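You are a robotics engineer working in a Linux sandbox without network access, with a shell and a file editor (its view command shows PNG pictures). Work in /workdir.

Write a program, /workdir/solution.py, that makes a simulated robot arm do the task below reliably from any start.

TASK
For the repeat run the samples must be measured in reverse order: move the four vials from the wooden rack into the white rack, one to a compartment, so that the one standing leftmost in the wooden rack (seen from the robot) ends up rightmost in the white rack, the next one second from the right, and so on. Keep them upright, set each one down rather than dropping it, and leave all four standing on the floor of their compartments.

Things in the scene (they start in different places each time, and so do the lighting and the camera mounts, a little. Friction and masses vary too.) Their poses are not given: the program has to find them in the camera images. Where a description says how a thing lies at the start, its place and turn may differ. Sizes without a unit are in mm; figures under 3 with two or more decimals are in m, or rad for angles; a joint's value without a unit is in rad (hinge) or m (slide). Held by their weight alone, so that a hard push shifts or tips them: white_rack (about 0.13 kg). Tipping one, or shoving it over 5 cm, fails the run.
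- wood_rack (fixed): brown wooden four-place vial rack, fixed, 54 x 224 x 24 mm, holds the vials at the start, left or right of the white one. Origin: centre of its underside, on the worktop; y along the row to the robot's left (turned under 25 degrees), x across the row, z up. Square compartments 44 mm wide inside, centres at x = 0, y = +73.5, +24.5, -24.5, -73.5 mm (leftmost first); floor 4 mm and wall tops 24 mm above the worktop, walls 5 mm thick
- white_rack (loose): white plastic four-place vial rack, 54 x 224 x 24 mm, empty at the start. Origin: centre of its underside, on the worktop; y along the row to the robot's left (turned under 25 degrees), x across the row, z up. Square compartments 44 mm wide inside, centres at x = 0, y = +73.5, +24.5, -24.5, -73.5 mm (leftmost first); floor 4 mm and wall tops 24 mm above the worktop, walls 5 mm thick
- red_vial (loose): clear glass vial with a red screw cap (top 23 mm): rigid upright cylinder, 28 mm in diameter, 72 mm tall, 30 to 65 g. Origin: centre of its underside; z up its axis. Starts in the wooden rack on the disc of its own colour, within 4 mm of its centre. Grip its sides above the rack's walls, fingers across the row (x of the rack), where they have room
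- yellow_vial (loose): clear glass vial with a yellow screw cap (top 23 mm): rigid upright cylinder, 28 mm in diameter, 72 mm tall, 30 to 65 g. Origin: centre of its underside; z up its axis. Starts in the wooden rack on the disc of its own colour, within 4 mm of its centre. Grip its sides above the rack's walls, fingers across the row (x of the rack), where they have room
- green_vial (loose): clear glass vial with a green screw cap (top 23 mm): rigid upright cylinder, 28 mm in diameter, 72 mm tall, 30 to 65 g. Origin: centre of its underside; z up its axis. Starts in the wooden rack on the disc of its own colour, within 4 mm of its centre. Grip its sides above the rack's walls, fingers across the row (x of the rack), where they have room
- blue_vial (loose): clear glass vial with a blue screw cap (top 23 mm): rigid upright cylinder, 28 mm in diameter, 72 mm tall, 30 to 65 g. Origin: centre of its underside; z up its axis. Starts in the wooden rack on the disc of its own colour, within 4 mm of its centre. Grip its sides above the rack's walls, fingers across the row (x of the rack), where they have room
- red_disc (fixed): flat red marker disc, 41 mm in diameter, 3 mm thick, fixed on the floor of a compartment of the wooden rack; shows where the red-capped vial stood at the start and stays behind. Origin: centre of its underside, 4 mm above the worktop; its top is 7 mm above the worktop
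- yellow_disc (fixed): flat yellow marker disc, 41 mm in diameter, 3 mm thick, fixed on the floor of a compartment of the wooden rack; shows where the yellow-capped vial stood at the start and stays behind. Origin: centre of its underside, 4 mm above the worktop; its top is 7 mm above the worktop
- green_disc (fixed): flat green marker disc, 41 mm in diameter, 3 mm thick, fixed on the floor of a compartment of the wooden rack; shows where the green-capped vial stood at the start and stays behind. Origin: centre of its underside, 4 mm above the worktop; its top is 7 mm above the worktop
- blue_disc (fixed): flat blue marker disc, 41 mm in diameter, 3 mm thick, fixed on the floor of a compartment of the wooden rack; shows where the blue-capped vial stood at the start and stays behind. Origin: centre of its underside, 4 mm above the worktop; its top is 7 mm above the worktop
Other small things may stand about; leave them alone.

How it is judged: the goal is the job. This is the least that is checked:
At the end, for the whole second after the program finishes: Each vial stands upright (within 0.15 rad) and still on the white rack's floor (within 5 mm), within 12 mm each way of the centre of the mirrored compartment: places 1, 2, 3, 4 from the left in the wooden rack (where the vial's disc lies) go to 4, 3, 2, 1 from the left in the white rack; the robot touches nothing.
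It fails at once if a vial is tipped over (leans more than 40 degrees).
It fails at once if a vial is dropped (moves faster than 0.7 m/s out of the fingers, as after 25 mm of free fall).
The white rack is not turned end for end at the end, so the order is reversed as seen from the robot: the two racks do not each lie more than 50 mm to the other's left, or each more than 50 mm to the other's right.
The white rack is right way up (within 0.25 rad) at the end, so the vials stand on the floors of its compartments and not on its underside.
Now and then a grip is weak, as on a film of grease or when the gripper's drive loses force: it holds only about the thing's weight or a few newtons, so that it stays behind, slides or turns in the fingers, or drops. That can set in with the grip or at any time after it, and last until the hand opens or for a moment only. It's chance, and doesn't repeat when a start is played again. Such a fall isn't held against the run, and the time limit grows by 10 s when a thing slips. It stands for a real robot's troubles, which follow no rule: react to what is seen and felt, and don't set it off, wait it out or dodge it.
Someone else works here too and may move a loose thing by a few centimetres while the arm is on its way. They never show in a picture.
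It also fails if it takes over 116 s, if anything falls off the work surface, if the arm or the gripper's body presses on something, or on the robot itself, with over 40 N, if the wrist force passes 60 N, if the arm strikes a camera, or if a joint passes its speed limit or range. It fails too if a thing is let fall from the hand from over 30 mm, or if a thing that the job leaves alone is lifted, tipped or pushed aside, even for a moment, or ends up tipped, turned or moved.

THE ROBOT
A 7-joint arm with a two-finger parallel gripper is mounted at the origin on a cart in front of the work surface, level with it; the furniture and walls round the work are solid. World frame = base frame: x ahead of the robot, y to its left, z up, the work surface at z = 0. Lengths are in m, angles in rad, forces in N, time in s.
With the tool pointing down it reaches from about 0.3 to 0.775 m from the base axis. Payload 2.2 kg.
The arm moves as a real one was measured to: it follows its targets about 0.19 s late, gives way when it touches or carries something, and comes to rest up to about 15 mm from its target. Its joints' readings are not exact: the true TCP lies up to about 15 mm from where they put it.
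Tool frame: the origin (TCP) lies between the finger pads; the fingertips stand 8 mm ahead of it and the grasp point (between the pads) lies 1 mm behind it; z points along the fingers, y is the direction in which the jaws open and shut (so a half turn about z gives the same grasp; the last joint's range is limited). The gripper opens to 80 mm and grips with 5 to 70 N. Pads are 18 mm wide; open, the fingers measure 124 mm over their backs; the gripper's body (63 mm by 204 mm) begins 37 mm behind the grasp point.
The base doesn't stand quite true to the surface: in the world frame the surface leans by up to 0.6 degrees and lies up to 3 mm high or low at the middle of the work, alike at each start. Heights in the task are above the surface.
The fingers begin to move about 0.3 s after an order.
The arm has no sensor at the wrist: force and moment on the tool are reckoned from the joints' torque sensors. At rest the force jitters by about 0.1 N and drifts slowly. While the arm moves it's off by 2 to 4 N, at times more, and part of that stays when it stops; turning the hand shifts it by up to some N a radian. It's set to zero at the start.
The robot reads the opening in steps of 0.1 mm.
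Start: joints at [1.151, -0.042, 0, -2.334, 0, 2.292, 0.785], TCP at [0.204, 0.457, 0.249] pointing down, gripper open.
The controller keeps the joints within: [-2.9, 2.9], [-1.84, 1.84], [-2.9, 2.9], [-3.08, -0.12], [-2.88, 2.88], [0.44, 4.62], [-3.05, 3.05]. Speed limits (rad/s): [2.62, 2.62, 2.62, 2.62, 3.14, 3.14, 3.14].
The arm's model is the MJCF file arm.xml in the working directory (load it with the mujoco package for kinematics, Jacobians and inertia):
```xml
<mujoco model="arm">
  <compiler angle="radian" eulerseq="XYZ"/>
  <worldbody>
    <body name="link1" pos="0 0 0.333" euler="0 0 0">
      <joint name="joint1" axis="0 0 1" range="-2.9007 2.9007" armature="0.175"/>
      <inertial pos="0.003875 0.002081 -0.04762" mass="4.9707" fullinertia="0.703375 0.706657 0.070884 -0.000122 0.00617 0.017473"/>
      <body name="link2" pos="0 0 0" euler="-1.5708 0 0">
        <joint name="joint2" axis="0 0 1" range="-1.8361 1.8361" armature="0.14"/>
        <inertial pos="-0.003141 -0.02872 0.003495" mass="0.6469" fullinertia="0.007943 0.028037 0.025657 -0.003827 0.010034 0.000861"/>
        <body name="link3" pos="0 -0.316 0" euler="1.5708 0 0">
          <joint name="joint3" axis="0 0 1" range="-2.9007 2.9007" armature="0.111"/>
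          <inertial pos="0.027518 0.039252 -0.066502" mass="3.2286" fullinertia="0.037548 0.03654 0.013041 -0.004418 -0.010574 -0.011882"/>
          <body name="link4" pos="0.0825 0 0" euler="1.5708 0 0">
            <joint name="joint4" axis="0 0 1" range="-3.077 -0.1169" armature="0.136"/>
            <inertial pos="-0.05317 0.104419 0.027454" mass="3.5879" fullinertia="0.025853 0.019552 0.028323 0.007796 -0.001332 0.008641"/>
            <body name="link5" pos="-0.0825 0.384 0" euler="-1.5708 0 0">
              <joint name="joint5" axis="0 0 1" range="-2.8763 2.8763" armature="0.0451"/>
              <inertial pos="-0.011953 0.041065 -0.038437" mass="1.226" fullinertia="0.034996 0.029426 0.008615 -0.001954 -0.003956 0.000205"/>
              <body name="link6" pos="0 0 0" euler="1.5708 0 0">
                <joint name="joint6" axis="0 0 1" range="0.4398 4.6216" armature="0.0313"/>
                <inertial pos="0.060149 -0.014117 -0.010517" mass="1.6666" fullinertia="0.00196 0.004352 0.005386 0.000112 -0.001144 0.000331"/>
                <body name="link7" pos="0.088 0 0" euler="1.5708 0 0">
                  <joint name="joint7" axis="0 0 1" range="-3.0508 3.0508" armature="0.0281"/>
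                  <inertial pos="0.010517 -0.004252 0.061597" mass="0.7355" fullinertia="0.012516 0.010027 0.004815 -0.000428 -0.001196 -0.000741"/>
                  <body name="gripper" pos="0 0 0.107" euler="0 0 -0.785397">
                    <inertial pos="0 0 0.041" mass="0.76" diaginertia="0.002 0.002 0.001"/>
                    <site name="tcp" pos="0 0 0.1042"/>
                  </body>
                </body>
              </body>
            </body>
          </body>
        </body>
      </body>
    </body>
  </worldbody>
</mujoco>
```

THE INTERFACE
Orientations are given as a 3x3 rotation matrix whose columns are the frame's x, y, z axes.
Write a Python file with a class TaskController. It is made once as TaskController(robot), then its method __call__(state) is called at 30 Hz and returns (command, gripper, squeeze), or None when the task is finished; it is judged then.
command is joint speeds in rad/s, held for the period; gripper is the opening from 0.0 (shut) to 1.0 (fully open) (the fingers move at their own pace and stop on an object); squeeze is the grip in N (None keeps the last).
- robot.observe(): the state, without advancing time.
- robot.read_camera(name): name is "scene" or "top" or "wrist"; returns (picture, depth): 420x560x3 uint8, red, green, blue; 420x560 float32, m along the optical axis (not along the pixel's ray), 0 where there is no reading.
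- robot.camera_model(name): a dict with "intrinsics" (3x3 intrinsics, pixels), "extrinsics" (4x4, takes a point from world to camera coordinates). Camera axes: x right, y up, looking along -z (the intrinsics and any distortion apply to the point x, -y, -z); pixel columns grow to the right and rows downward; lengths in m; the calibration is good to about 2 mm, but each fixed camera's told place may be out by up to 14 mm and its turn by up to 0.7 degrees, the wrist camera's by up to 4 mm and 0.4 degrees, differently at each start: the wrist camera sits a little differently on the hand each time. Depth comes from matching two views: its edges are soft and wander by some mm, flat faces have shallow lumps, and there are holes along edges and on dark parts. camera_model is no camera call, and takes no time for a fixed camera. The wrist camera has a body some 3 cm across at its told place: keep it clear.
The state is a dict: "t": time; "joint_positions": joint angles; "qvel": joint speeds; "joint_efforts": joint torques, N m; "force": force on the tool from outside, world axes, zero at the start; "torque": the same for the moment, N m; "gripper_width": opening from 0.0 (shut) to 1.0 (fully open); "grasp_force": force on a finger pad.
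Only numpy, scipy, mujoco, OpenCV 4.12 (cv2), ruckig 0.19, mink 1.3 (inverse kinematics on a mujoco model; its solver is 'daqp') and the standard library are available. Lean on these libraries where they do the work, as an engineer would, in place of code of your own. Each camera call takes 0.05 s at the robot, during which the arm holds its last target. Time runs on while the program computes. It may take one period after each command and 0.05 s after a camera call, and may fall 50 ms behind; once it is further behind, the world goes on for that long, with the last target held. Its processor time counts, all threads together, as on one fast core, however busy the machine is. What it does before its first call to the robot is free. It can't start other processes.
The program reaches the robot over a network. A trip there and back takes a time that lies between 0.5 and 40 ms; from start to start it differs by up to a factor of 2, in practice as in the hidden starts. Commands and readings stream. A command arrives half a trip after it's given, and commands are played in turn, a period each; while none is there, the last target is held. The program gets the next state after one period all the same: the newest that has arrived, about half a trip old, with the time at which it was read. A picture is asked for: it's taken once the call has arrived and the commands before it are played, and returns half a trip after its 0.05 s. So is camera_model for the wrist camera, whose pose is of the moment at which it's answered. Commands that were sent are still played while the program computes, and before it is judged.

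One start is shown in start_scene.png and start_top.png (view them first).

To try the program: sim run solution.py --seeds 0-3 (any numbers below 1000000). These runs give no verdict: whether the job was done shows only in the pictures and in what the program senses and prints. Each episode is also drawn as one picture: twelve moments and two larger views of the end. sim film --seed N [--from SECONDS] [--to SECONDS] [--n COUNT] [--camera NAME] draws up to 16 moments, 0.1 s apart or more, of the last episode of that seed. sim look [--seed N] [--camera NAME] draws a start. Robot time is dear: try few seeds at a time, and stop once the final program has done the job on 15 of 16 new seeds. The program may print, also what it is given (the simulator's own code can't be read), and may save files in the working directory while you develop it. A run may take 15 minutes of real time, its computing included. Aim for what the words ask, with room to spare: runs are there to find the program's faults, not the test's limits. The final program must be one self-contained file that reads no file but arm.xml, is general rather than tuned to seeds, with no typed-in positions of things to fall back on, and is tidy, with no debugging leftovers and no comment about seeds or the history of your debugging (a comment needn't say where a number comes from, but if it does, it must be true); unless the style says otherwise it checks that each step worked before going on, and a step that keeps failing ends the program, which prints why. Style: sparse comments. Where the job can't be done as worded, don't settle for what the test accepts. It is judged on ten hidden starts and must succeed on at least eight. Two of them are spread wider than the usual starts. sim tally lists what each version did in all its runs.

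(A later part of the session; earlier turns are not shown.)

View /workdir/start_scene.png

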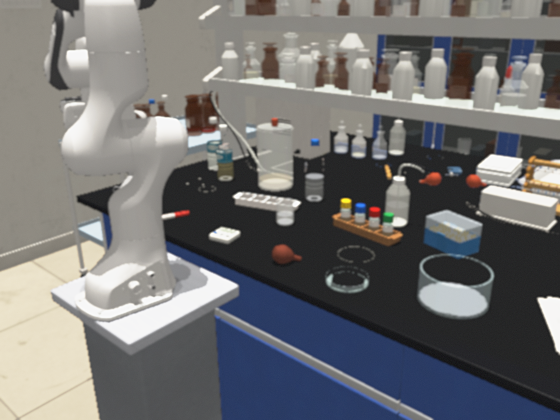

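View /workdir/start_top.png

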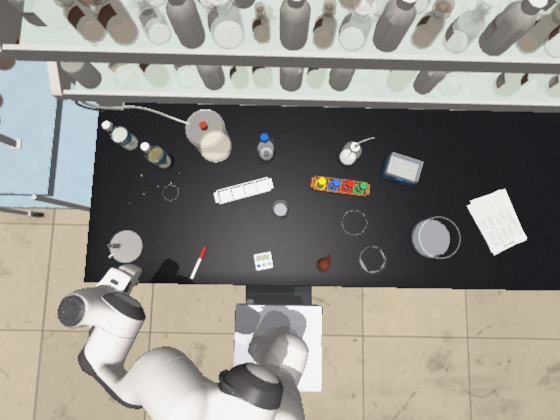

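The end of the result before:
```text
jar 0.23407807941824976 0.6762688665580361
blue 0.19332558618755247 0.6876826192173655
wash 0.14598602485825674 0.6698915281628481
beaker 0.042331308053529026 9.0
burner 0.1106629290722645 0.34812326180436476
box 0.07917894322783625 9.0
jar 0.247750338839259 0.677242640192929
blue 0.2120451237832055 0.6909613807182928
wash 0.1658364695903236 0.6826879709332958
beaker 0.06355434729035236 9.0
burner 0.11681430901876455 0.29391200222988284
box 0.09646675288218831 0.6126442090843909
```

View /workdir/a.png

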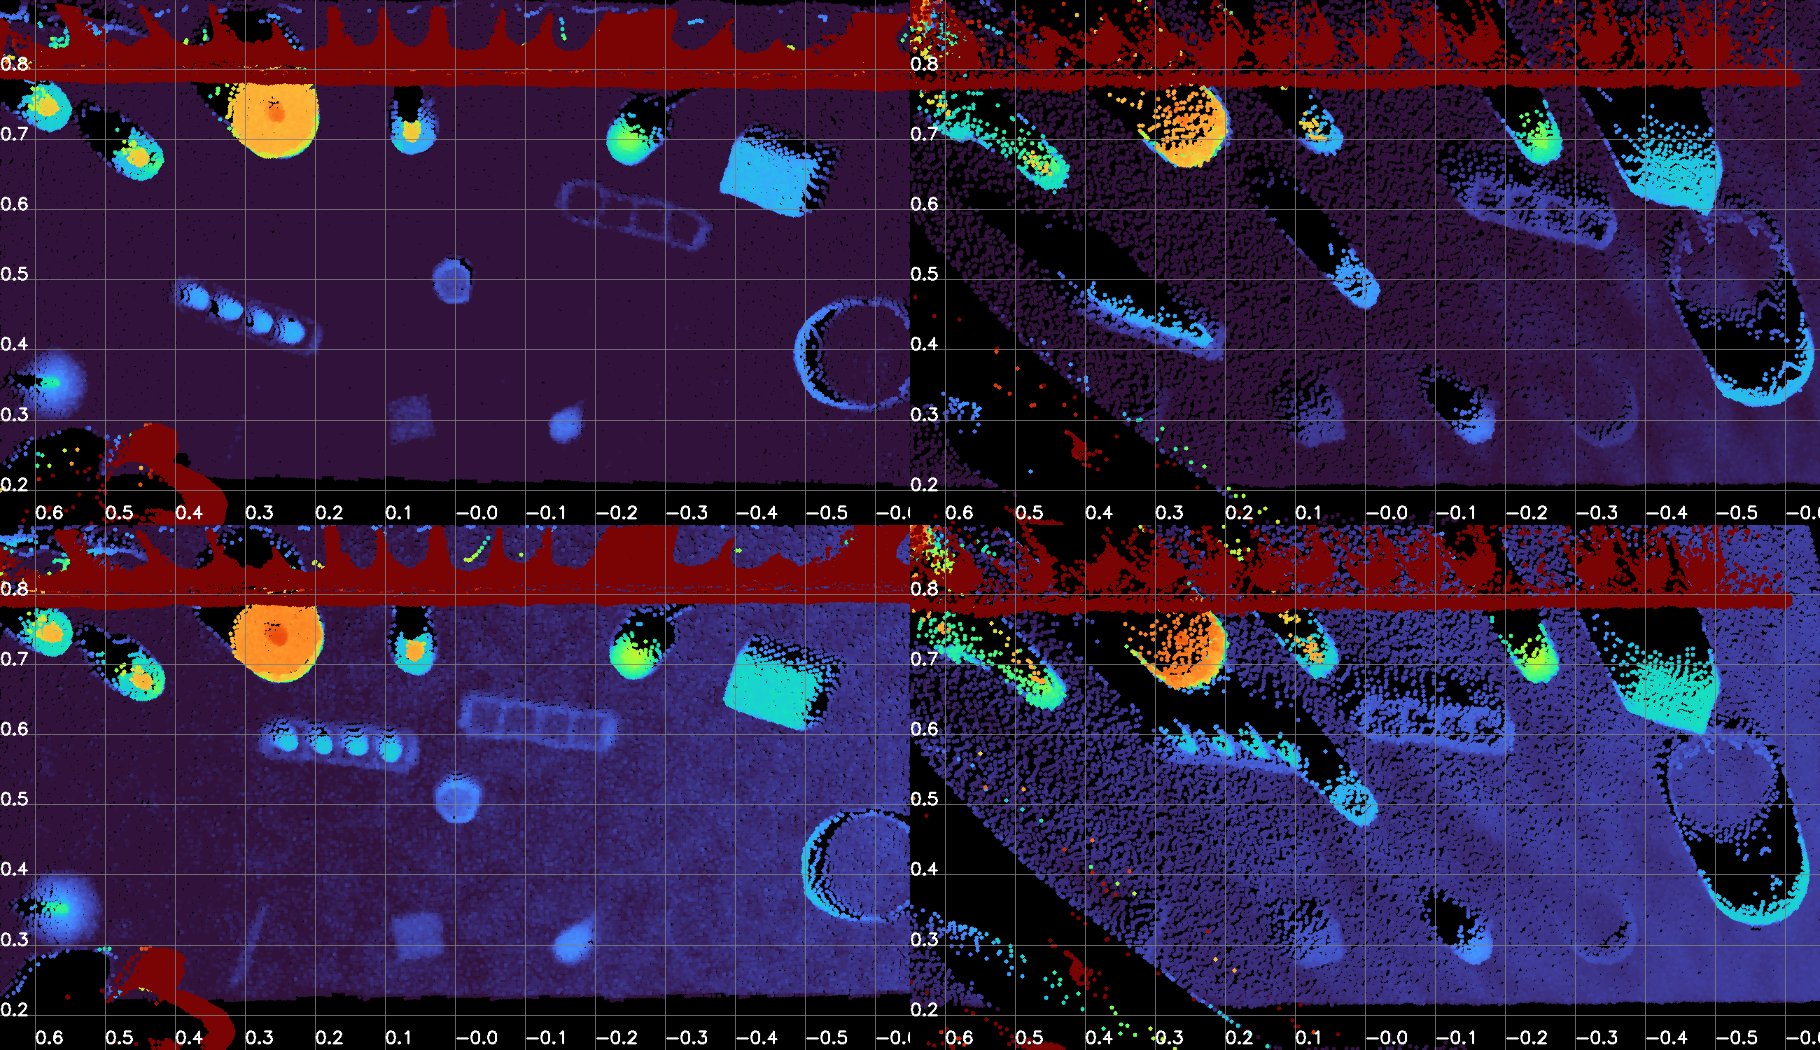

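```bash
cd /workdir; cat > probe2.py <<'E'
import numpy as np, pickle, mujoco, cv2
from scipy.spatial.transform import Rotation as Rot
DT=1/30
def cloud(dep,cm):
    K=cm['intrinsics'];v,u=np.mgrid[:420,:560]
    P=np.stack([(u-K[0,2])/K[0,0]*dep,-(v-K[1,2])/K[1,1]*dep,-dep],-1)
    Ti=np.linalg.inv(cm['extrinsics']);return P@Ti[:3,:3].T+Ti[:3,3]
def Rt(yaw): return Rot.from_euler('z',yaw).as_matrix()@np.array([[0,1,0],[1,0,0],[0,0,-1.]])
class TaskController:
    def __init__(s, robot):
        s.m=mujoco.MjModel.from_xml_path('arm.xml');s.d=mujoco.MjData(s.m)
        s.r=robot;s.st=robot.observe();s.q=s.st['joint_positions'].copy();s.log=[];s.pics=[];s.g=1.;s.gen=s.run()
    def fk(s,q):
        s.d.qpos[:]=q;mujoco.mj_kinematics(s.m,s.d);mujoco.mj_comPos(s.m,s.d);return s.d.site_xpos[0].copy(),s.d.site_xmat[0].reshape(3,3).copy()
    def ik(s,p,R,q):
        q=q.copy();J=np.zeros((6,7))
        for _ in range(5):
            a,B=s.fk(q);mujoco.mj_jacSite(s.m,s.d,J[:3],J[3:],0)
            e=np.r_[p-a,Rot.from_matrix(R@B.T).as_rotvec()];k=[0,1,3,4,5,6]
            q[k]+=np.linalg.solve(J[:,k],e)
        return q
    def move(s,p,yaw,T,w=1.):
        a,B=s.fk(s.q);y0=np.arctan2(B[1,1],B[0,1]);n=int(T*30)
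        for i in range(1,n+1):
            u=i/n;u=u**3*(10-15*u+6*u*u)
            q=s.ik(a+(p-a)*u,Rt(y0+(yaw-y0)*u),s.q);v=(q-s.q)/DT;s.q=q;yield v
        for i in range(int(w*30)): yield np.zeros(7)
    def snap(s,n):
        t=s.r.observe()['t'];x=s.r.read_camera('wrist')+(s.r.camera_model('wrist'),);s.pics.append((n,x,s.st));print(n,t,s.r.observe()['t'],(s.fk(s.st['joint_positions'])[0]-s.fk(s.q)[0])*1e3)
    def run(s):
        wood=np.array([.545,.20]);wy=-.42;white=np.array([.545,-.2]);hy=.18
        yield from s.move(np.r_[.45,.2,.22],wy,2.);s.snap('a')
        yield from s.move(np.r_[wood,.16],wy,1.5);s.snap('b')
        yield from s.move(np.r_[wood,.115],wy,1.);s.snap('c')
        s.g=.35
        yield from s.move(np.r_[wood+[.005,0],.115],wy,.5);s.snap('d')
        yield from s.move(np.r_[wood+[.005,.005],.115],wy,.5);s.snap('e')
        s.g=0
        yield from s.move(np.r_[wood,.18],wy,1.);s.snap('f')
        s.g=.6
        yield from s.move(np.r_[white,.18],hy,2.);s.snap('g')
        yield from s.move(np.r_[white,.11],hy,1.);s.snap('h')
        yield from s.move(np.r_[white,.065],hy,1.);s.snap('i')
        pickle.dump((s.log,s.pics),open('d/m.pkl','wb'))
    def __call__(s, st):
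        s.st=st;s.log.append((st,s.q.copy()))
        try: v=next(s.gen)
        except StopIteration: return None
        return v,s.g,20.
E
sim run probe2.py --seeds 0
cat > v3.py <<'E'
import pickle,numpy as np,cv2
from probe2 import *
log,pics=pickle.load(open('d/m.pkl','rb'))
o=[]
for n,(im,dep,cm),st in pics:
    if n in 'ef':continue
    W=cloud(dep,cm);h=cv2.applyColorMap(np.clip((W[...,2]+.02)/.12*255,0,255).astype('u1'),cv2.COLORMAP_TURBO);h[dep==0]=0
    o.append(np.hstack([im[...,::-1],h]))
o.append(o[0]*0)
cv2.imwrite('a.png',np.vstack([np.hstack(o[i:i+2]) for i in range(0,8,2)]))
class S: pass
s=S();s.m=mujoco.MjModel.from_xml_path('arm.xml');s.d=mujoco.MjData(s.m)
np.set_printoptions(precision=1,suppress=True,linewidth=200)
for st,q in log[::5]:
    a=TaskController.fk(s,q)[0];b=TaskController.fk(s,st['joint_positions'])[0]
    print('%.2f'%st['t'],a*1e3,(b-a)*1e3,(st['joint_positions']-q)*1e3,st['force'],'%.1f'%(st['gripper_width']*80))
E
python v3.py
```

View /workdir/a.png

```text
seed 0: ran (21.52 s, 0.12 s of it while the program computed)
  peaks (forces smoothed over 0.04 s; joint_speed as a share of its limit): {'wrist_N': 0.98, 'joint_speed': 0.39}
  printed:
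    a 3.0 3.0667 [-2.24095163 -1.47255259  0.86538887]
    b 5.5667 5.6333 [-2.14718353 -1.21083382  1.22797859]
    c 7.6333 7.7 [-1.35319401 -1.09064155  0.58046211]
    d 9.2 9.2667 [-2.34491766 -1.08335929  2.09549914]
    e 10.7667 10.8333 [-1.55752215 -2.56150345  2.01908332]
    f 12.8333 12.9 [ 7.70613244  3.6007604  -2.36421699]
    g 15.9 15.9667 [ 0.54155296  1.13157815 -0.08302548]
    h 17.9667 18.0333 [-1.41621561  1.62925262 -0.116368  ]
    i 20.0333 20.1 [-2.07330141  1.71723271  1.755894  ]
seed 0 drawn, picture: /workdir/pics/film_9_0.png
1 run
0.00 [204.  456.9 249.8] [0. 0. 0.] [0. 0. 0. 0. 0. 0. 0.] [0. 0. 0.] 80.0
0.17 [205.3 455.6 249.6] [-1.2  1.3  0.2] [ 3.4  1.1 -0.   1.4  0.   1.   3.3] [ 0.  -0.   0.1] 80.0
0.33 [212.8 447.8 248.7] [-7.9  8.7  1.1] [22.  10.7 -0.3 15.5  0.  -3.5 23.6] [-1.1 -1.3  0.1] 80.0
0.50 [229.5 430.3 246.7] [-18.   22.8   2.7] [ 53.7  30.1  -0.5  43.7   0.  -13.   62.6] [-1.   0.1 -1. ] 80.0
0.67 [255.7 403.  243.5] [-27.1  37.2   2. ] [ 88.8  53.5  -2.3  71.    0.  -26.3  98.8] [-1.4  0.8 -0.6] 80.0
0.83 [289.3 367.9 239.5] [-33.5  47.    1.2] [119.5  62.   -5.7  81.2   0.  -40.  128.3] [-1.5  1.5  1. ] 80.0
1.00 [327.  328.5 234.9] [-36.1  51.5   2.1] [138.9  49.   -9.3  68.8   0.  -42.9 146.5] [-1.  1. -1.] 80.0
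1.17 [364.7 289.  230.3] [-35.6  49.9   3. ] [141.5  23.8 -11.8  42.2   0.  -39.7 148.3] [-1.   0.8 -0. ] 80.0
1.33 [398.4 253.9 226.2] [-32.4  42.6   4.3] [125.9  -4.1 -12.7  13.    0.  -34.9 132.9] [-0.5  0.2 -0.5] 80.0
1.50 [424.5 226.6 223.1] [-27.8  30.4   6.4] [ 97.2 -30.5 -12.8 -13.8   0.  -27.9 104.5] [-0.1  1.4 -0.5] 80.0
1.67 [441.3 209.1 221.1] [-21.9  16.6   5.1] [ 63.9 -38.9 -12.8 -29.1   0.  -18.1  70.9] [-0.8  1.6 -1.6] 80.0
1.83 [448.7 201.3 220.2] [-12.8   5.4   3.4] [ 33.8 -28.2 -12.8 -21.7   0.  -15.   39.7] [ 0.1  0.1 -0.6] 80.0
2.00 [450. 200. 220.] [-4.9 -1.5  1.8] [ 14.1 -12.8 -12.8  -7.7   0.  -14.9  18.7] [ 0.2  1.1 -1.8] 80.0
2.17 [450. 200. 220.] [-2.3 -2.3  0.9] [ 10.3  -5.3 -12.7  -1.    0.  -14.9  13.4] [-0.6  1.4 -2.4] 80.0
2.33 [450. 200. 220.] [-2.2 -1.6  0.8] [ 10.3  -4.4 -11.5  -0.    0.  -14.9  13.4] [-1.2  1.5 -2. ] 80.0
2.50 [450. 200. 220.] [-2.2 -1.5  0.9] [ 10.3  -4.4 -11.2   0.1   0.  -14.9  13.4] [-1.3  1.2 -2.2] 80.0
2.67 [450. 200. 220.] [-2.2 -1.5  0.9] [ 10.3  -4.4 -11.2   0.1   0.  -14.9  13.4] [-1.2  1.3 -2.2] 80.0
2.83 [450. 200. 220.] [-2.2 -1.5  0.9] [ 10.3  -4.4 -11.2   0.1   0.  -14.9  13.4] [-1.2  1.2 -2.2] 80.0
3.00 [450. 200. 220.] [-2.2 -1.5  0.9] [ 10.3  -4.4 -11.2   0.1   0.  -14.9  13.4] [-1.2  1.2 -2.2] 80.0
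3.23 [451.1 200.  219.3] [-3.3 -1.5  1.6] [ 11.2  -8.3 -11.2  -2.7   0.  -16.1  14.3] [-1.1  1.2 -2.3] 80.0
3.40 [457.3 200.  215.4] [-9.1 -1.3  5.4] [ 16.2 -29.4 -11.2 -17.6   0.  -22.   19.2] [-1.7  1.1 -1.8] 80.0
3.57 [469.9 200.  207.4] [-18.   -1.   11.6] [ 23.6 -63.2 -11.2 -42.9   0.  -27.7  26.1] [-2.2  1.1 -0.6] 80.0
3.73 [487.7 200.  196.2] [-25.8  -1.5  17.3] [ 28.  -93.8 -11.2 -69.5  -0.  -28.5  30.5] [-0.8  1.  -1.6] 80.0
3.90 [507.3 200.  183.8] [-29.8  -2.4  20.2] [  28.2 -108.8  -11.2  -87.2   -0.   -24.5   31.1] [-0.9  0.4 -0.3] 80.0
4.07 [525.1 200.  172.6] [-28.6  -2.9  19.3] [  25.4 -103.7  -11.2  -88.9   -0.   -18.4   28.7] [-1.1  1.2 -0.4] 80.0
4.23 [537.7 200.  164.6] [-22.8  -3.1  14.8] [ 20.8 -80.7 -11.2 -73.1  -0.  -13.7  24.3] [ 0.3 -0.6 -0.4] 80.0
4.40 [543.9 200.  160.7] [-14.3  -2.9   8.4] [ 15.6 -47.9 -11.2 -44.7  -0.  -12.   19.3] [-1.1 -0.  -1.8] 80.0
4.57 [545. 200. 160.] [-6.5 -2.3  2.9] [ 11.8 -18.5 -11.2 -16.9  -0.  -12.1  15.6] [-0.2  0.1 -0.4] 80.0
4.73 [545. 200. 160.] [-3.1 -1.6  0.8] [ 11.   -6.2 -11.2  -4.3  -0.  -12.1  14.6] [-1.3  0.6 -0.4] 80.0
4.90 [545. 200. 160.] [-2.3 -1.3  1.1] [ 11.   -5.1 -11.2  -2.1  -0.  -12.1  14.6] [-1.4  0.3 -0.7] 80.0
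5.07 [545. 200. 160.] [-2.1 -1.2  1.2] [ 11.   -5.1 -11.2  -1.7  -0.  -12.1  14.6] [-1.5  0.3 -1. ] 80.0
5.23 [545. 200. 160.] [-2.1 -1.2  1.2] [ 11.   -5.1 -11.2  -1.7  -0.  -12.   14.6] [-1.5  0.2 -0.8] 80.0
5.40 [545. 200. 160.] [-2.1 -1.2  1.2] [ 11.   -5.1 -11.2  -1.7  -0.  -12.1  14.6] [-1.5  0.3 -0.9] 80.0
5.57 [545. 200. 160.] [-2.1 -1.2  1.2] [ 11.   -5.1 -11.2  -1.7  -0.  -12.1  14.6] [-1.5  0.2 -0.9] 80.0
5.80 [545.  200.  158.4] [-2.1 -1.2  2.8] [ 11.   -8.  -11.2  -1.2  -0.  -15.5  14.6] [-1.5  0.2 -1. ] 80.0
5.97 [545.  200.  150.6] [-2.3 -1.3 10.2] [ 11.  -21.8 -11.2   0.8  -0.  -32.   14.6] [-1.3 -0.3 -0.5] 80.0
6.13 [545.  200.  137.5] [-1.8 -1.1 18.5] [ 11.  -37.2 -11.2   3.   -0.  -49.2  14.6] [-1.   0.3 -1.3] 80.0
6.30 [545.  200.  124.4] [-1.1 -0.9 19.9] [ 11.  -39.5 -11.2   4.   -0.  -51.9  14.6] [-0.6  1.3 -0.3] 80.0
6.47 [545.  200.  116.6] [-0.9 -0.9 13.2] [ 11.  -26.2 -11.2   3.9  -0.  -39.8  14.6] [-1.2  0.7 -0.1] 80.0
6.63 [545. 200. 115.] [-1.2 -1.   4. ] [ 11.   -7.9 -11.2   3.8  -0.  -23.7  14.6] [-0.8  0.9 -0.5] 80.0
6.80 [545. 200. 115.] [-1.5 -1.1  0.5] [ 11.   -1.1 -11.2   3.8  -0.  -18.1  14.6] [-1.3  1.5 -1. ] 80.0
6.97 [545. 200. 115.] [-1.4 -1.1  0.6] [ 11.   -1.1 -11.2   3.8  -0.  -17.6  14.6] [-1.4  1.6 -0.8] 80.0
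7.13 [545. 200. 115.] [-1.4 -1.1  0.6] [ 11.   -1.1 -11.2   3.8  -0.  -17.5  14.6] [-1.4  1.8 -0.9] 80.0
7.30 [545. 200. 115.] [-1.4 -1.1  0.6] [ 11.   -1.1 -11.2   3.8  -0.  -17.5  14.6] [-1.3  1.8 -0.9] 80.0
7.47 [545. 200. 115.] [-1.4 -1.1  0.6] [ 11.   -1.1 -11.2   3.8  -0.  -17.5  14.6] [-1.3  1.6 -0.9] 80.0
7.63 [545. 200. 115.] [-1.4 -1.1  0.6] [ 11.   -1.1 -11.2   3.8  -0.  -17.5  14.6] [-1.2  1.8 -0.8] 80.0
7.87 [546. 200. 115.] [-2.4 -1.1  0.6] [ 11.6  -3.3 -11.2   0.   -0.  -16.   15.2] [-1.2  1.8 -0.9] 80.0
8.03 [549. 200. 115.] [-5.  -1.   0.8] [ 13.3  -9.5 -11.2  -9.8  -0.  -11.7  16.8] [-1.   1.8 -0.8] 79.2
8.20 [550. 200. 115.] [-4.3 -0.9  2.1] [ 13.  -11.5 -11.2  -9.9  -0.  -10.1  16.4] [-0.7  1.  -0.3] 65.2
8.37 [550. 200. 115.] [-2.7 -1.1  2.6] [ 11.8  -9.9 -11.2  -6.1  -0.  -10.1  15.3] [-1.2  0.   0.4] 48.8
8.53 [550. 200. 115.] [-2.4 -1.1  2.2] [ 11.6  -8.6 -11.2  -5.   -0.  -10.1  15.1] [-1.1  0.5  0.3] 32.2
8.70 [550. 200. 115.] [-2.4 -1.1  2.1] [ 11.6  -8.1 -11.2  -4.8  -0.1 -10.1  15.1] [-1.3  0.3  0.3] 28.2
8.87 [550. 200. 115.] [-2.4 -1.1  2.1] [ 11.6  -8.1 -11.2  -4.7  -0.  -10.1  15.1] [-1.3  0.4  0.3] 28.0
9.03 [550. 200. 115.] [-2.3 -1.1  2.1] [ 11.6  -8.1 -11.2  -4.7  -0.  -10.1  15.1] [-1.4  0.2  0.3] 28.0
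9.20 [550. 200. 115.] [-2.3 -1.1  2.1] [ 11.6  -8.1 -11.2  -4.7  -0.  -10.1  15.1] [-1.4  0.2  0.3] 28.0
9.43 [550. 201. 115.] [-2.3 -2.1  2.1] [  9.9  -8.9 -11.2  -6.1  -0.   -9.5  13.5] [-1.5  0.2  0.4] 28.0
9.60 [550. 204. 115.] [-2.2 -4.7  2.2] [  5.2 -10.9 -10.9  -9.3  -0.   -7.9   8.8] [-1.5 -0.2  0.4] 28.0
9.77 [550. 205. 115.] [-1.9 -4.   2.3] [  3.6 -10.3  -8.3  -8.2  -0.   -7.3   7.1] [-1.5 -1.   0.2] 28.0
9.93 [550. 205. 115.] [-1.7 -2.7  2.2] [ 3.6 -8.8 -6.4 -6.2 -0.1 -7.3  7.1] [-0.9 -1.1  1.1] 28.0
10.10 [550. 205. 115.] [-1.6 -2.6  2. ] [ 3.6 -8.2 -6.3 -5.5 -0.  -7.3  7.1] [-1.  -1.1  1.2] 28.0
10.27 [550. 205. 115.] [-1.6 -2.6  2. ] [ 3.6 -8.1 -6.3 -5.5 -0.  -7.3  7.1] [-0.9 -1.1  1.1] 28.0
10.43 [550. 205. 115.] [-1.6 -2.6  2. ] [ 3.6 -8.1 -6.3 -5.4 -0.1 -7.3  7.1] [-0.8 -1.2  1. ] 28.0
10.60 [550. 205. 115.] [-1.6 -2.6  2. ] [ 3.6 -8.1 -6.3 -5.4 -0.  -7.3  7.1] [-0.8 -1.   1.1] 28.0
10.77 [550. 205. 115.] [-1.6 -2.6  2. ] [ 3.6 -8.1 -6.3 -5.4 -0.  -7.3  7.1] [-0.8 -1.   1.1] 28.0
11.00 [549.8 204.8 117.3] [-1.4 -2.4 -0.3] [ 3.7 -2.8 -6.3 -4.4 -0.  -3.1  7.3] [-0.7 -1.   1. ] 28.0
11.17 [549.  204.  128.6] [  0.2  -1.3 -11. ] [ 4.6 22.4 -6.3  1.4 -0.  17.9  8.2] [-1.5 -1.1 -0.2] 27.3
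11.33 [547.5 202.5 147.5] [  4.7   1.3 -26. ] [ 6.1 60.4 -6.3 11.8 -0.  54.   9.6] [-1.8 -0.2 -2. ] 13.2
11.50 [546.  201.  166.4] [  7.8   3.5 -31.7] [ 7.6 76.1 -6.3 16.4 -0.  71.5 11.1] [-0.8  0.6 -1.3] 0.9
11.67 [545.2 200.2 177.7] [  8.3   4.2 -22.3] [ 8.4 58.3 -6.3 16.8 -0.  55.  12. ] [-0.3  0.2 -1.2] 0.4
11.83 [545. 200. 180.] [ 8.   4.  -7.9] [ 8.2 29.8 -6.3 16.7 -0.  29.9 12.2] [-0.   0.4 -0.9] 0.4
12.00 [545. 200. 180.] [ 7.9  3.7 -2.3] [ 7.8 18.9 -6.3 16.6 -0.  20.9 12.2] [ 0.7  0.3 -0.9] 0.4
12.17 [545. 200. 180.] [ 7.7  3.6 -2.3] [ 7.8 18.9 -6.3 16.6 -0.  20.1 12.2] [ 0.7  0.4 -1.4] 0.4
12.33 [545. 200. 180.] [ 7.7  3.6 -2.4] [ 7.8 18.9 -6.3 16.6 -0.  20.  12.2] [ 0.6  0.6 -1.3] 0.4
12.50 [545. 200. 180.] [ 7.7  3.6 -2.4] [ 7.8 18.9 -6.3 16.6 -0.  20.  12.2] [ 0.6  0.6 -1.2] 0.4
12.67 [545. 200. 180.] [ 7.7  3.6 -2.4] [ 7.8 18.9 -6.3 16.6 -0.  20.  12.2] [ 0.5  0.6 -1.3] 0.4
12.83 [545. 200. 180.] [ 7.7  3.6 -2.4] [ 7.8 18.9 -6.3 16.6 -0.  20.  12.2] [ 0.6  0.7 -1.3] 0.4
13.07 [545. 198. 180.] [ 7.7  5.6 -2.4] [11.  20.6 -6.3 19.3 -0.  19.1 18.5] [ 0.7  0.7 -1.2] 0.4
13.23 [545.  185.8 180. ] [ 8.  16.5 -2.5] [28.7 30.8 -6.3 34.4 -0.  13.8 52.7] [ 0.1  0.7 -0.9] 1.2
13.40 [545.  158.6 180. ] [ 9.1 34.6 -4.1] [ 58.8  50.8  -6.3  60.6  -0.    3.4 107.4] [-2.7  2.1 -0.3] 15.2
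13.57 [545. 116. 180.] [10.6 52.4 -5.9] [ 91.1  67.3  -6.3  81.4  -0.   -9.3 167.3] [-1.3  0.5 -0.4] 31.7
13.73 [545.   61.4 180. ] [11.8 64.8 -6. ] [118.2  68.4  -7.2  84.   -0.  -19.6 218.5] [ 0.1  1.2 -0.6] 46.4
13.90 [545.   0. 180.] [11.8 69.9 -4.9] [134.8  53.4  -9.4  66.1  -0.  -23.5 249.7] [-3.1  1.6 -0.8] 48.0
14.07 [545.  -61.4 180. ] [10.4 67.8 -3.7] [135.5  29.2 -11.3  35.1  -0.  -19.6 253.8] [-2.5 -0.2 -0.6] 48.0
14.23 [ 545. -116.  180.] [ 7.  59.2 -3.1] [119.7   4.7 -12.    0.9  -0.   -9.3 229.9] [-3.8  0.1  0. ] 48.0
14.40 [ 545.  -158.6  180. ] [ 0.2 45.9 -1.5] [ 91.9 -21.2 -12.1 -33.8  -0.    3.4 183.6] [-2.6 -1.5  0.1] 48.0
14.57 [ 545.  -185.8  180. ] [-3.2 29.7  2.1] [ 60.5 -34.8 -12.1 -46.2  -0.   13.8 125.8] [-4.4 -1.  -0.5] 48.0
14.73 [ 545. -198.  180.] [-3.3 13.4  2.6] [ 32.5 -27.7 -12.1 -36.4  -0.   19.   69.6] [-4.4 -0.6 -0.5] 48.0
14.90 [ 545. -200.  180.] [-2.1  2.   1.1] [ 14.5 -13.3 -12.1 -20.4  -0.   20.   29.6] [-3.6 -0.8 -0.4] 48.0
15.07 [ 545. -200.  180.] [-0.5 -0.2 -0.1] [ 11.6  -5.8 -11.7 -12.7  -0.   20.   17.4] [-4.6 -0.2 -0.2] 48.0
15.23 [ 545. -200.  180.] [ 0.4  0.9 -0.2] [ 11.6  -4.6  -9.5 -11.3  -0.   20.   16.5] [-4.9 -0.5  0.4] 48.0
15.40 [ 545. -200.  180.] [ 0.5  1.1 -0.1] [ 11.6  -4.6  -9.1 -11.1  -0.   20.   16.2] [-5.  -0.8  0.1] 48.0
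15.57 [ 545. -200.  180.] [ 0.5  1.1 -0.1] [ 11.6  -4.6  -9.1 -11.1  -0.   20.   16.1] [-5.  -0.9  0. ] 48.0
15.73 [ 545. -200.  180.] [ 0.5  1.1 -0.1] [ 11.6  -4.6  -9.1 -11.1  -0.   20.   16.1] [-4.8 -0.8 -0. ] 48.0
15.90 [ 545. -200.  180.] [ 0.5  1.1 -0.1] [ 11.6  -4.6  -9.1 -11.1  -0.   20.   16. ] [-4.8 -0.7 -0.1] 48.0
16.13 [ 545.  -200.   177.5] [0.5 1.1 2.4] [ 11.6  -9.   -9.1 -10.   -0.   14.5  16. ] [-4.9 -0.6 -0. ] 48.0
16.30 [ 545.  -200.   165.3] [ 0.2  1.2 13.4] [ 11.6 -28.7  -9.1  -5.2  -0.  -11.9  16. ] [-5.  -0.6  0.5] 48.0
16.47 [ 545. -200.  145.] [-1.6  1.9 25.9] [ 11.6 -52.9  -9.1   0.1  -0.  -54.2  16. ] [-3.1 -0.2  0.3] 48.0
16.63 [ 545.  -200.   124.7] [-1.4  1.8 29.3] [ 11.6 -59.4  -9.1   2.1  -0.  -68.2  16. ] [-5.2  1.3 -0.3] 48.0
16.80 [ 545.  -200.   112.5] [-1.   1.6 19.4] [ 11.6 -39.8  -9.1   1.8  -0.1 -50.8  16. ] [-3.8 -0.3 -1.5] 48.0
16.97 [ 545. -200.  110.] [-1.7  1.8  4.8] [ 11.6 -11.1  -9.1   1.6  -0.1 -25.6  16. ] [-4.9 -1.  -1.2] 48.0
17.13 [ 545. -200.  110.] [-2.2  1.9 -0.7] [ 11.6  -0.1  -9.1   1.6  -0.  -16.7  16. ] [-4.1  0.3  0.9] 48.0
17.30 [ 545. -200.  110.] [-1.7  1.7 -0.3] [ 11.6  -0.1  -9.1   2.8  -0.  -16.6  16. ] [-4.   0.   0.4] 48.0
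17.47 [ 545. -200.  110.] [-1.4  1.6 -0.1] [ 11.6  -0.1  -9.1   3.3  -0.1 -16.6  16. ] [-4.2 -0.9  0.2] 48.0
17.63 [ 545. -200.  110.] [-1.4  1.6 -0.1] [ 11.6  -0.1  -9.1   3.3  -0.  -16.6  16. ] [-4.3 -0.9 -0.1] 48.0
17.80 [ 545. -200.  110.] [-1.4  1.6 -0.1] [ 11.6  -0.1  -9.1   3.4  -0.  -16.6  16. ] [-4.4 -0.7 -0. ] 48.0
17.97 [ 545. -200.  110.] [-1.4  1.6 -0.1] [ 11.5  -0.1  -9.1   3.3  -0.  -16.6  16. ] [-4.4 -0.9 -0. ] 48.0
18.20 [ 545.  -200.   108.4] [-1.4  1.6  1.5] [ 11.6  -3.4  -9.1   3.2  -0.  -19.8  16. ] [-4.3 -0.8 -0. ] 48.0
18.37 [ 545.  -200.   100.6] [-1.4  1.6  9.2] [ 11.6 -19.8  -9.1   2.1  -0.  -34.8  16. ] [-4.5 -1.1  0.4] 48.0
18.53 [ 545.  -200.    87.5] [-1.   1.5 18.6] [ 11.6 -40.   -9.1  -0.7  -0.1 -50.   16. ] [-3.6 -0.4  2. ] 48.0
18.70 [ 545.  -200.    74.4] [-1.3  1.5 20.3] [ 11.5 -45.6  -9.1  -4.9  -0.1 -50.5  16. ] [-4.5 -0.5 -0.6] 48.0
18.87 [ 545.  -200.    66.6] [-2.5  1.9 13.4] [ 11.6 -33.5  -9.1  -8.   -0.1 -36.6  16. ] [-3.3 -1.5 -0. ] 48.0
19.03 [ 545. -200.   65.] [-3.7  2.3  4.2] [ 11.6 -15.   -9.1  -7.8  -0.1 -20.5  16. ] [-3.5 -0.5 -0.6] 48.0
19.20 [ 545. -200.   65.] [-3.4  2.2  0.9] [ 11.6  -6.7  -9.1  -4.4  -0.1 -16.5  16. ] [-3.9  0.7 -0.5] 48.0
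19.37 [ 545. -200.   65.] [-2.4  1.8  1.5] [ 11.6  -6.4  -9.1  -2.2  -0.1 -16.6  16. ] [-4.9 -0.1 -1.2] 48.0
19.53 [ 545. -200.   65.] [-2.1  1.7  1.8] [ 11.6  -6.4  -9.1  -1.5  -0.1 -16.6  16. ] [-4.2  0.3 -0.9] 48.0
19.70 [ 545. -200.   65.] [-2.1  1.7  1.8] [ 11.6  -6.4  -9.1  -1.5  -0.1 -16.5  16. ] [-4.1  0.4 -0.9] 48.0
19.87 [ 545. -200.   65.] [-2.1  1.7  1.8] [ 11.6  -6.4  -9.1  -1.5  -0.1 -16.5  16. ] [-4.2  0.3 -0.8] 48.0
20.03 [ 545. -200.   65.] [-2.1  1.7  1.8] [ 11.6  -6.4  -9.1  -1.5  -0.1 -16.6  16. ] [-4.2  0.4 -0.8] 48.0
```

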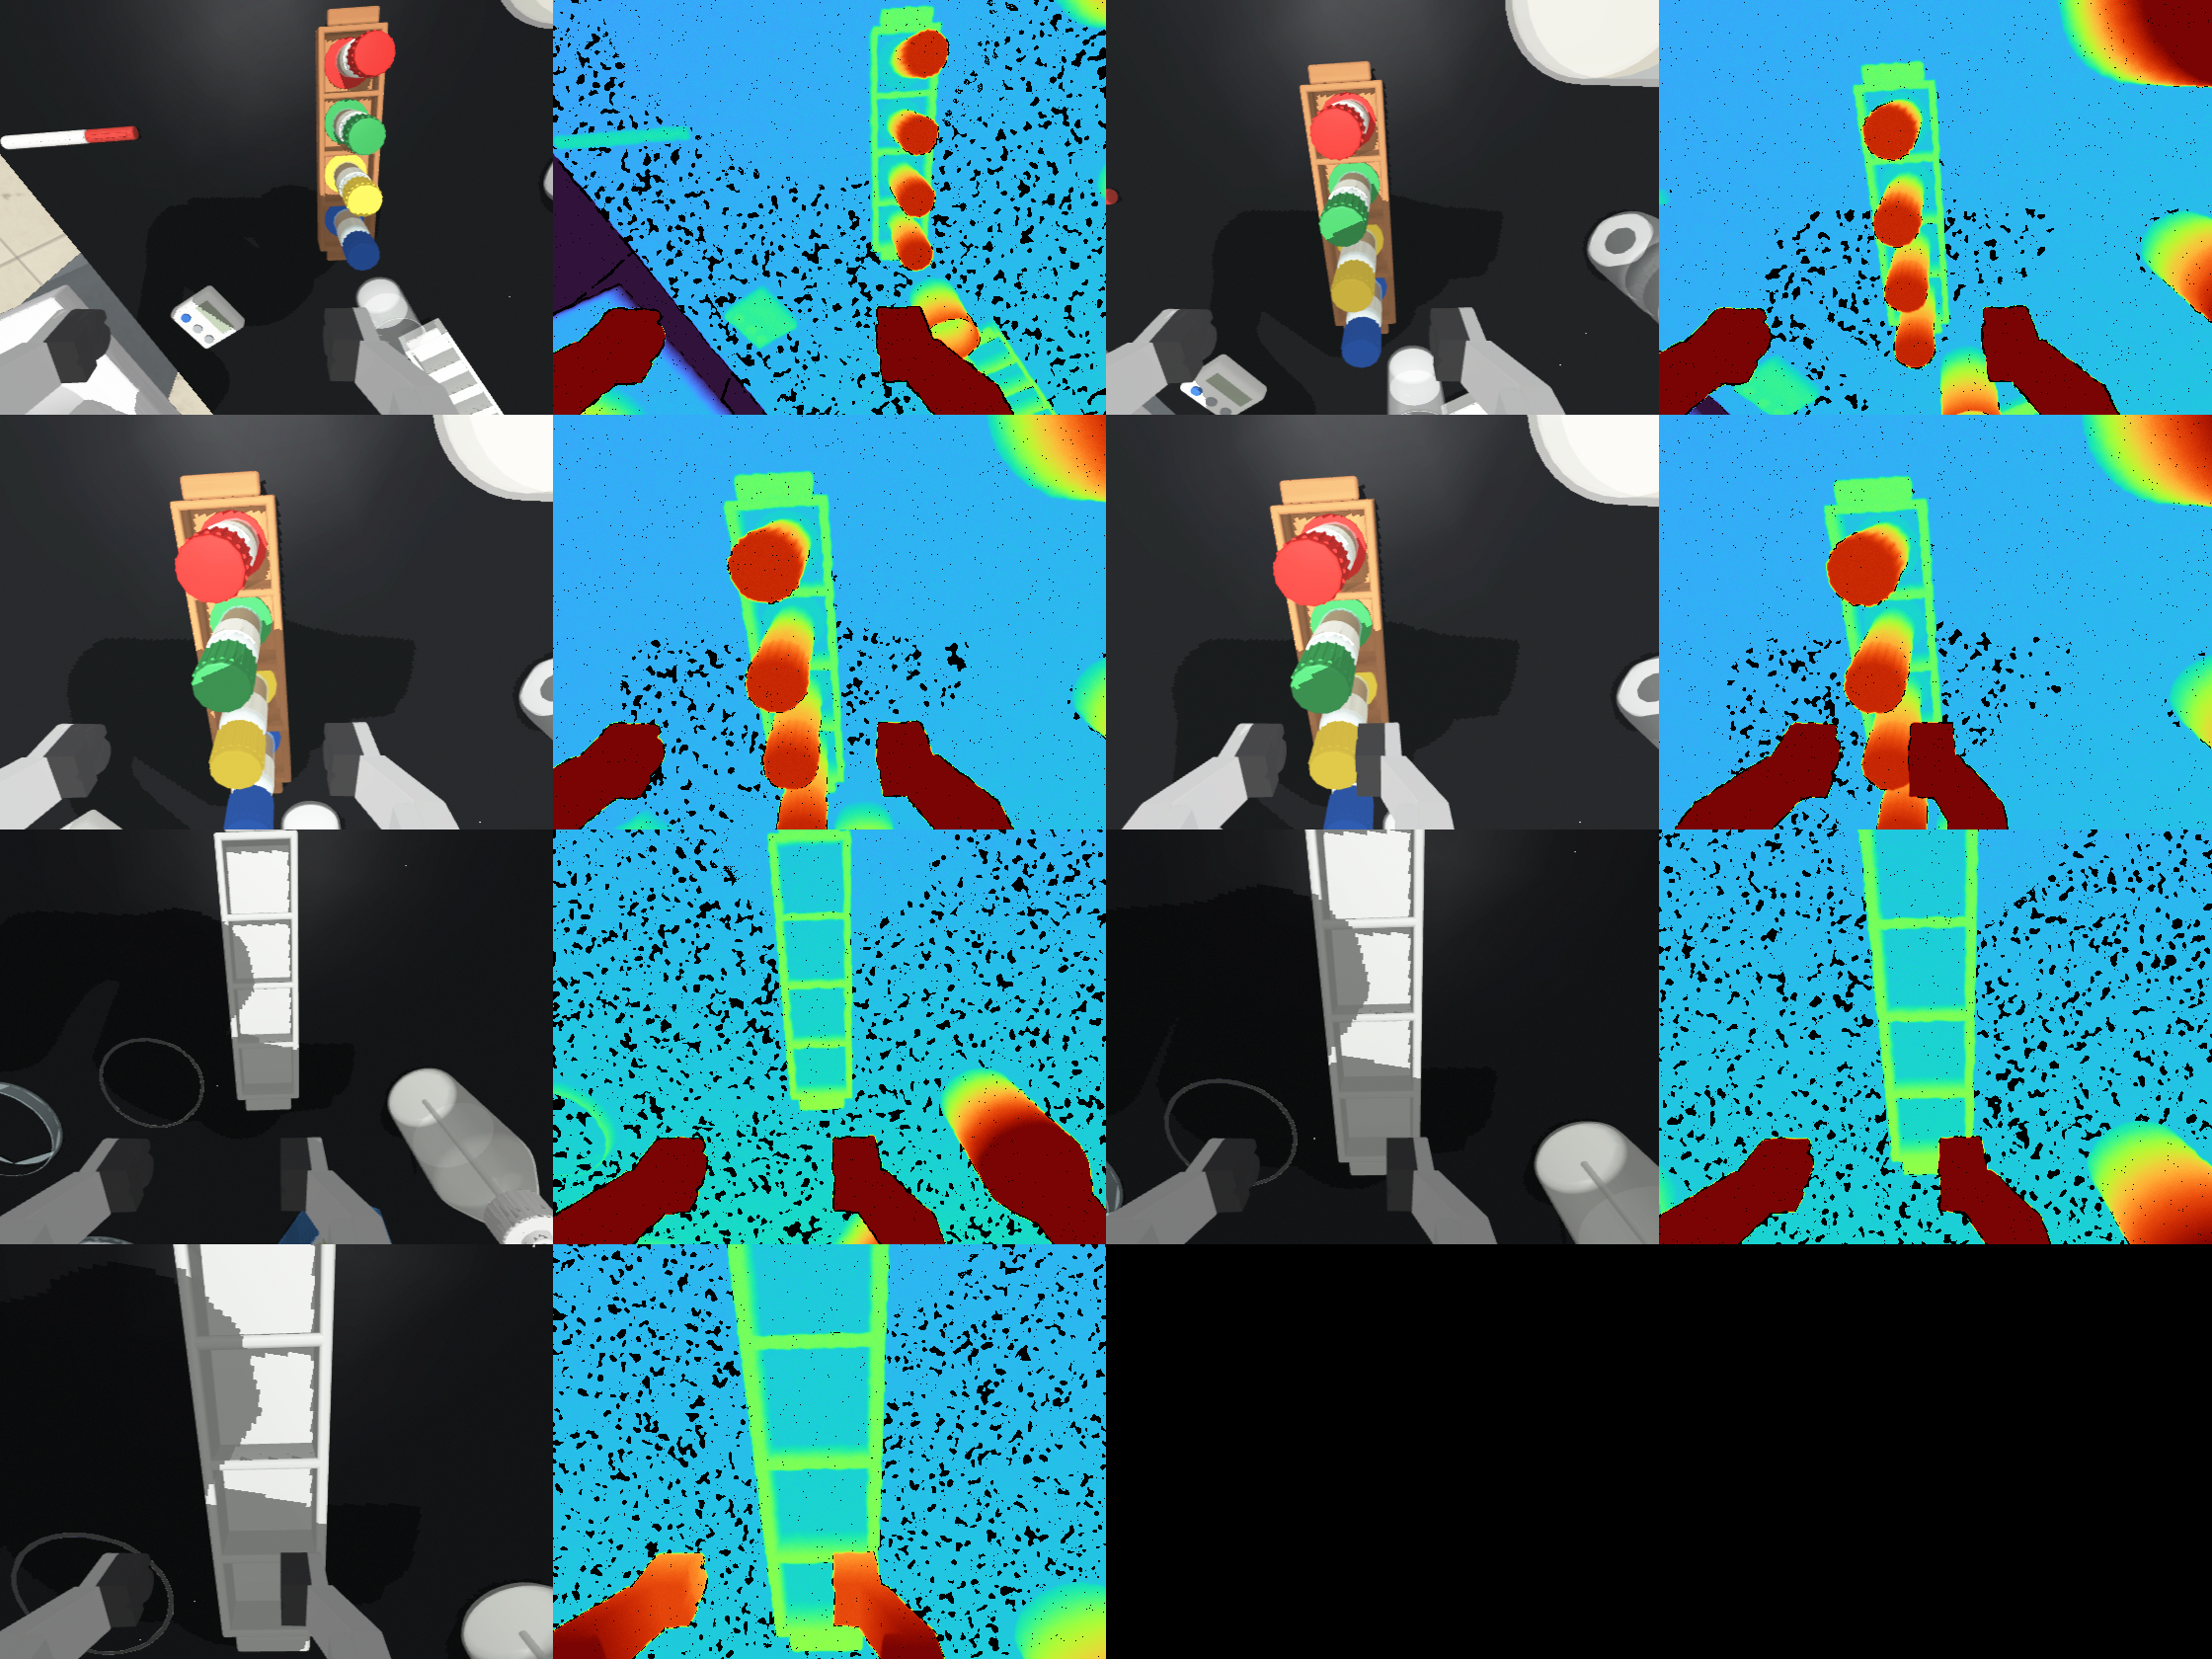

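```bash
cd /workdir; cat > v4.py <<'E'
import pickle,numpy as np,cv2,mujoco
from probe2 import cloud
np.set_printoptions(precision=2,suppress=True,linewidth=200)
m=mujoco.MjModel.from_xml_path('arm.xml');dd=mujoco.MjData(m)
out=[]
for i in range(8):
    d=pickle.load(open(f'd/p{i}.pkl','rb'))
    im,dep,cm=d['wrist']
    dd.qpos[:]=d['state']['joint_positions'];mujoco.mj_forward(m,dd)
    P=(cloud(dep,cm)-dd.site_xpos[0])@dd.site_xmat[0].reshape(3,3)*1e3
    k=(dep>0)&(np.abs(P).max(-1)<75);Q=P[k];C=im[k][:,::-1]
    r=[]
    for s in (-1,1):
        f=Q[(s*Q[:,1]>25)&(Q[:,2]>-6)&(Q[:,2]<20)]
        tip=np.percentile(f[:,2],98);g=f[(f[:,2]>tip-11)&(f[:,2]<tip-3)]
        r+=[tip,np.percentile(g[:,0],85),np.percentile(s*g[:,1],10)*s]
    print(np.array(r),Q.shape)
    if i<3:
        H=np.full((500,1500,3),(90,40,0),'u1')
        for p,c in zip(Q,C):
            c=tuple(int(x) for x in c)
            cv2.circle(H,(int(375+p[1]*5),int(250+p[2]*5)),1,c,-1);cv2.circle(H,(int(1125+p[1]*5),int(250-p[0]*5)),1,c,-1)
        for x in (375,1125):
            for dx in (-200,0,200): cv2.line(H,(x+dx,0),(x+dx,500),(0,0,255))
        cv2.line(H,(0,290),(750,290),(0,0,255));cv2.line(H,(750,205),(1500,205),(0,0,255));cv2.line(H,(750,295),(1500,295),(0,0,255))
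        out.append(H)
cv2.imwrite('a.png',np.vstack(out))
log,pics=pickle.load(open('d/m.pkl','rb'))
im=pics[2][1][0];hsv=cv2.cvtColor(im,cv2.COLOR_RGB2HSV)
for p in [(215,155),(228,272),(240,352),(252,400),(220,75),(275,300),(240,228),(235,245)]: print(p,hsv[p[1],p[0]])
E
python v4.py
```

View /workdir/a.png

```text
[ 13.53   0.74 -38.56  15.22   1.36  43.09] (15251, 3)
[ 13.48   4.19 -39.48  13.1    5.61  41.17] (15549, 3)
[ 11.04   6.24 -42.08  15.17   2.39  38.46] (14387, 3)
[ 12.69   4.64 -39.12  15.99  -0.98  41.22] (14859, 3)
[ 13.69   8.12 -39.44  13.26   8.68  40.68] (24434, 3)
[ 10.38  10.56 -38.76  13.43  10.1   41.65] (25656, 3)
[ 13.48   2.24 -39.83  14.27   1.54  43.02] (15567, 3)
[ 10.72   7.36 -40.62  17.37   1.53  40.21] (15206, 3)
(215, 155) [  2 170 255]
(228, 272) [ 67 148 146]
(240, 352) [ 25 172 227]
(252, 400) [110 185 165]
(220, 75) [ 17 117 251]
(275, 300) [ 13 132 151]
(240, 228) [ 70  77 213]
(235, 245) [ 68 150 136]
```

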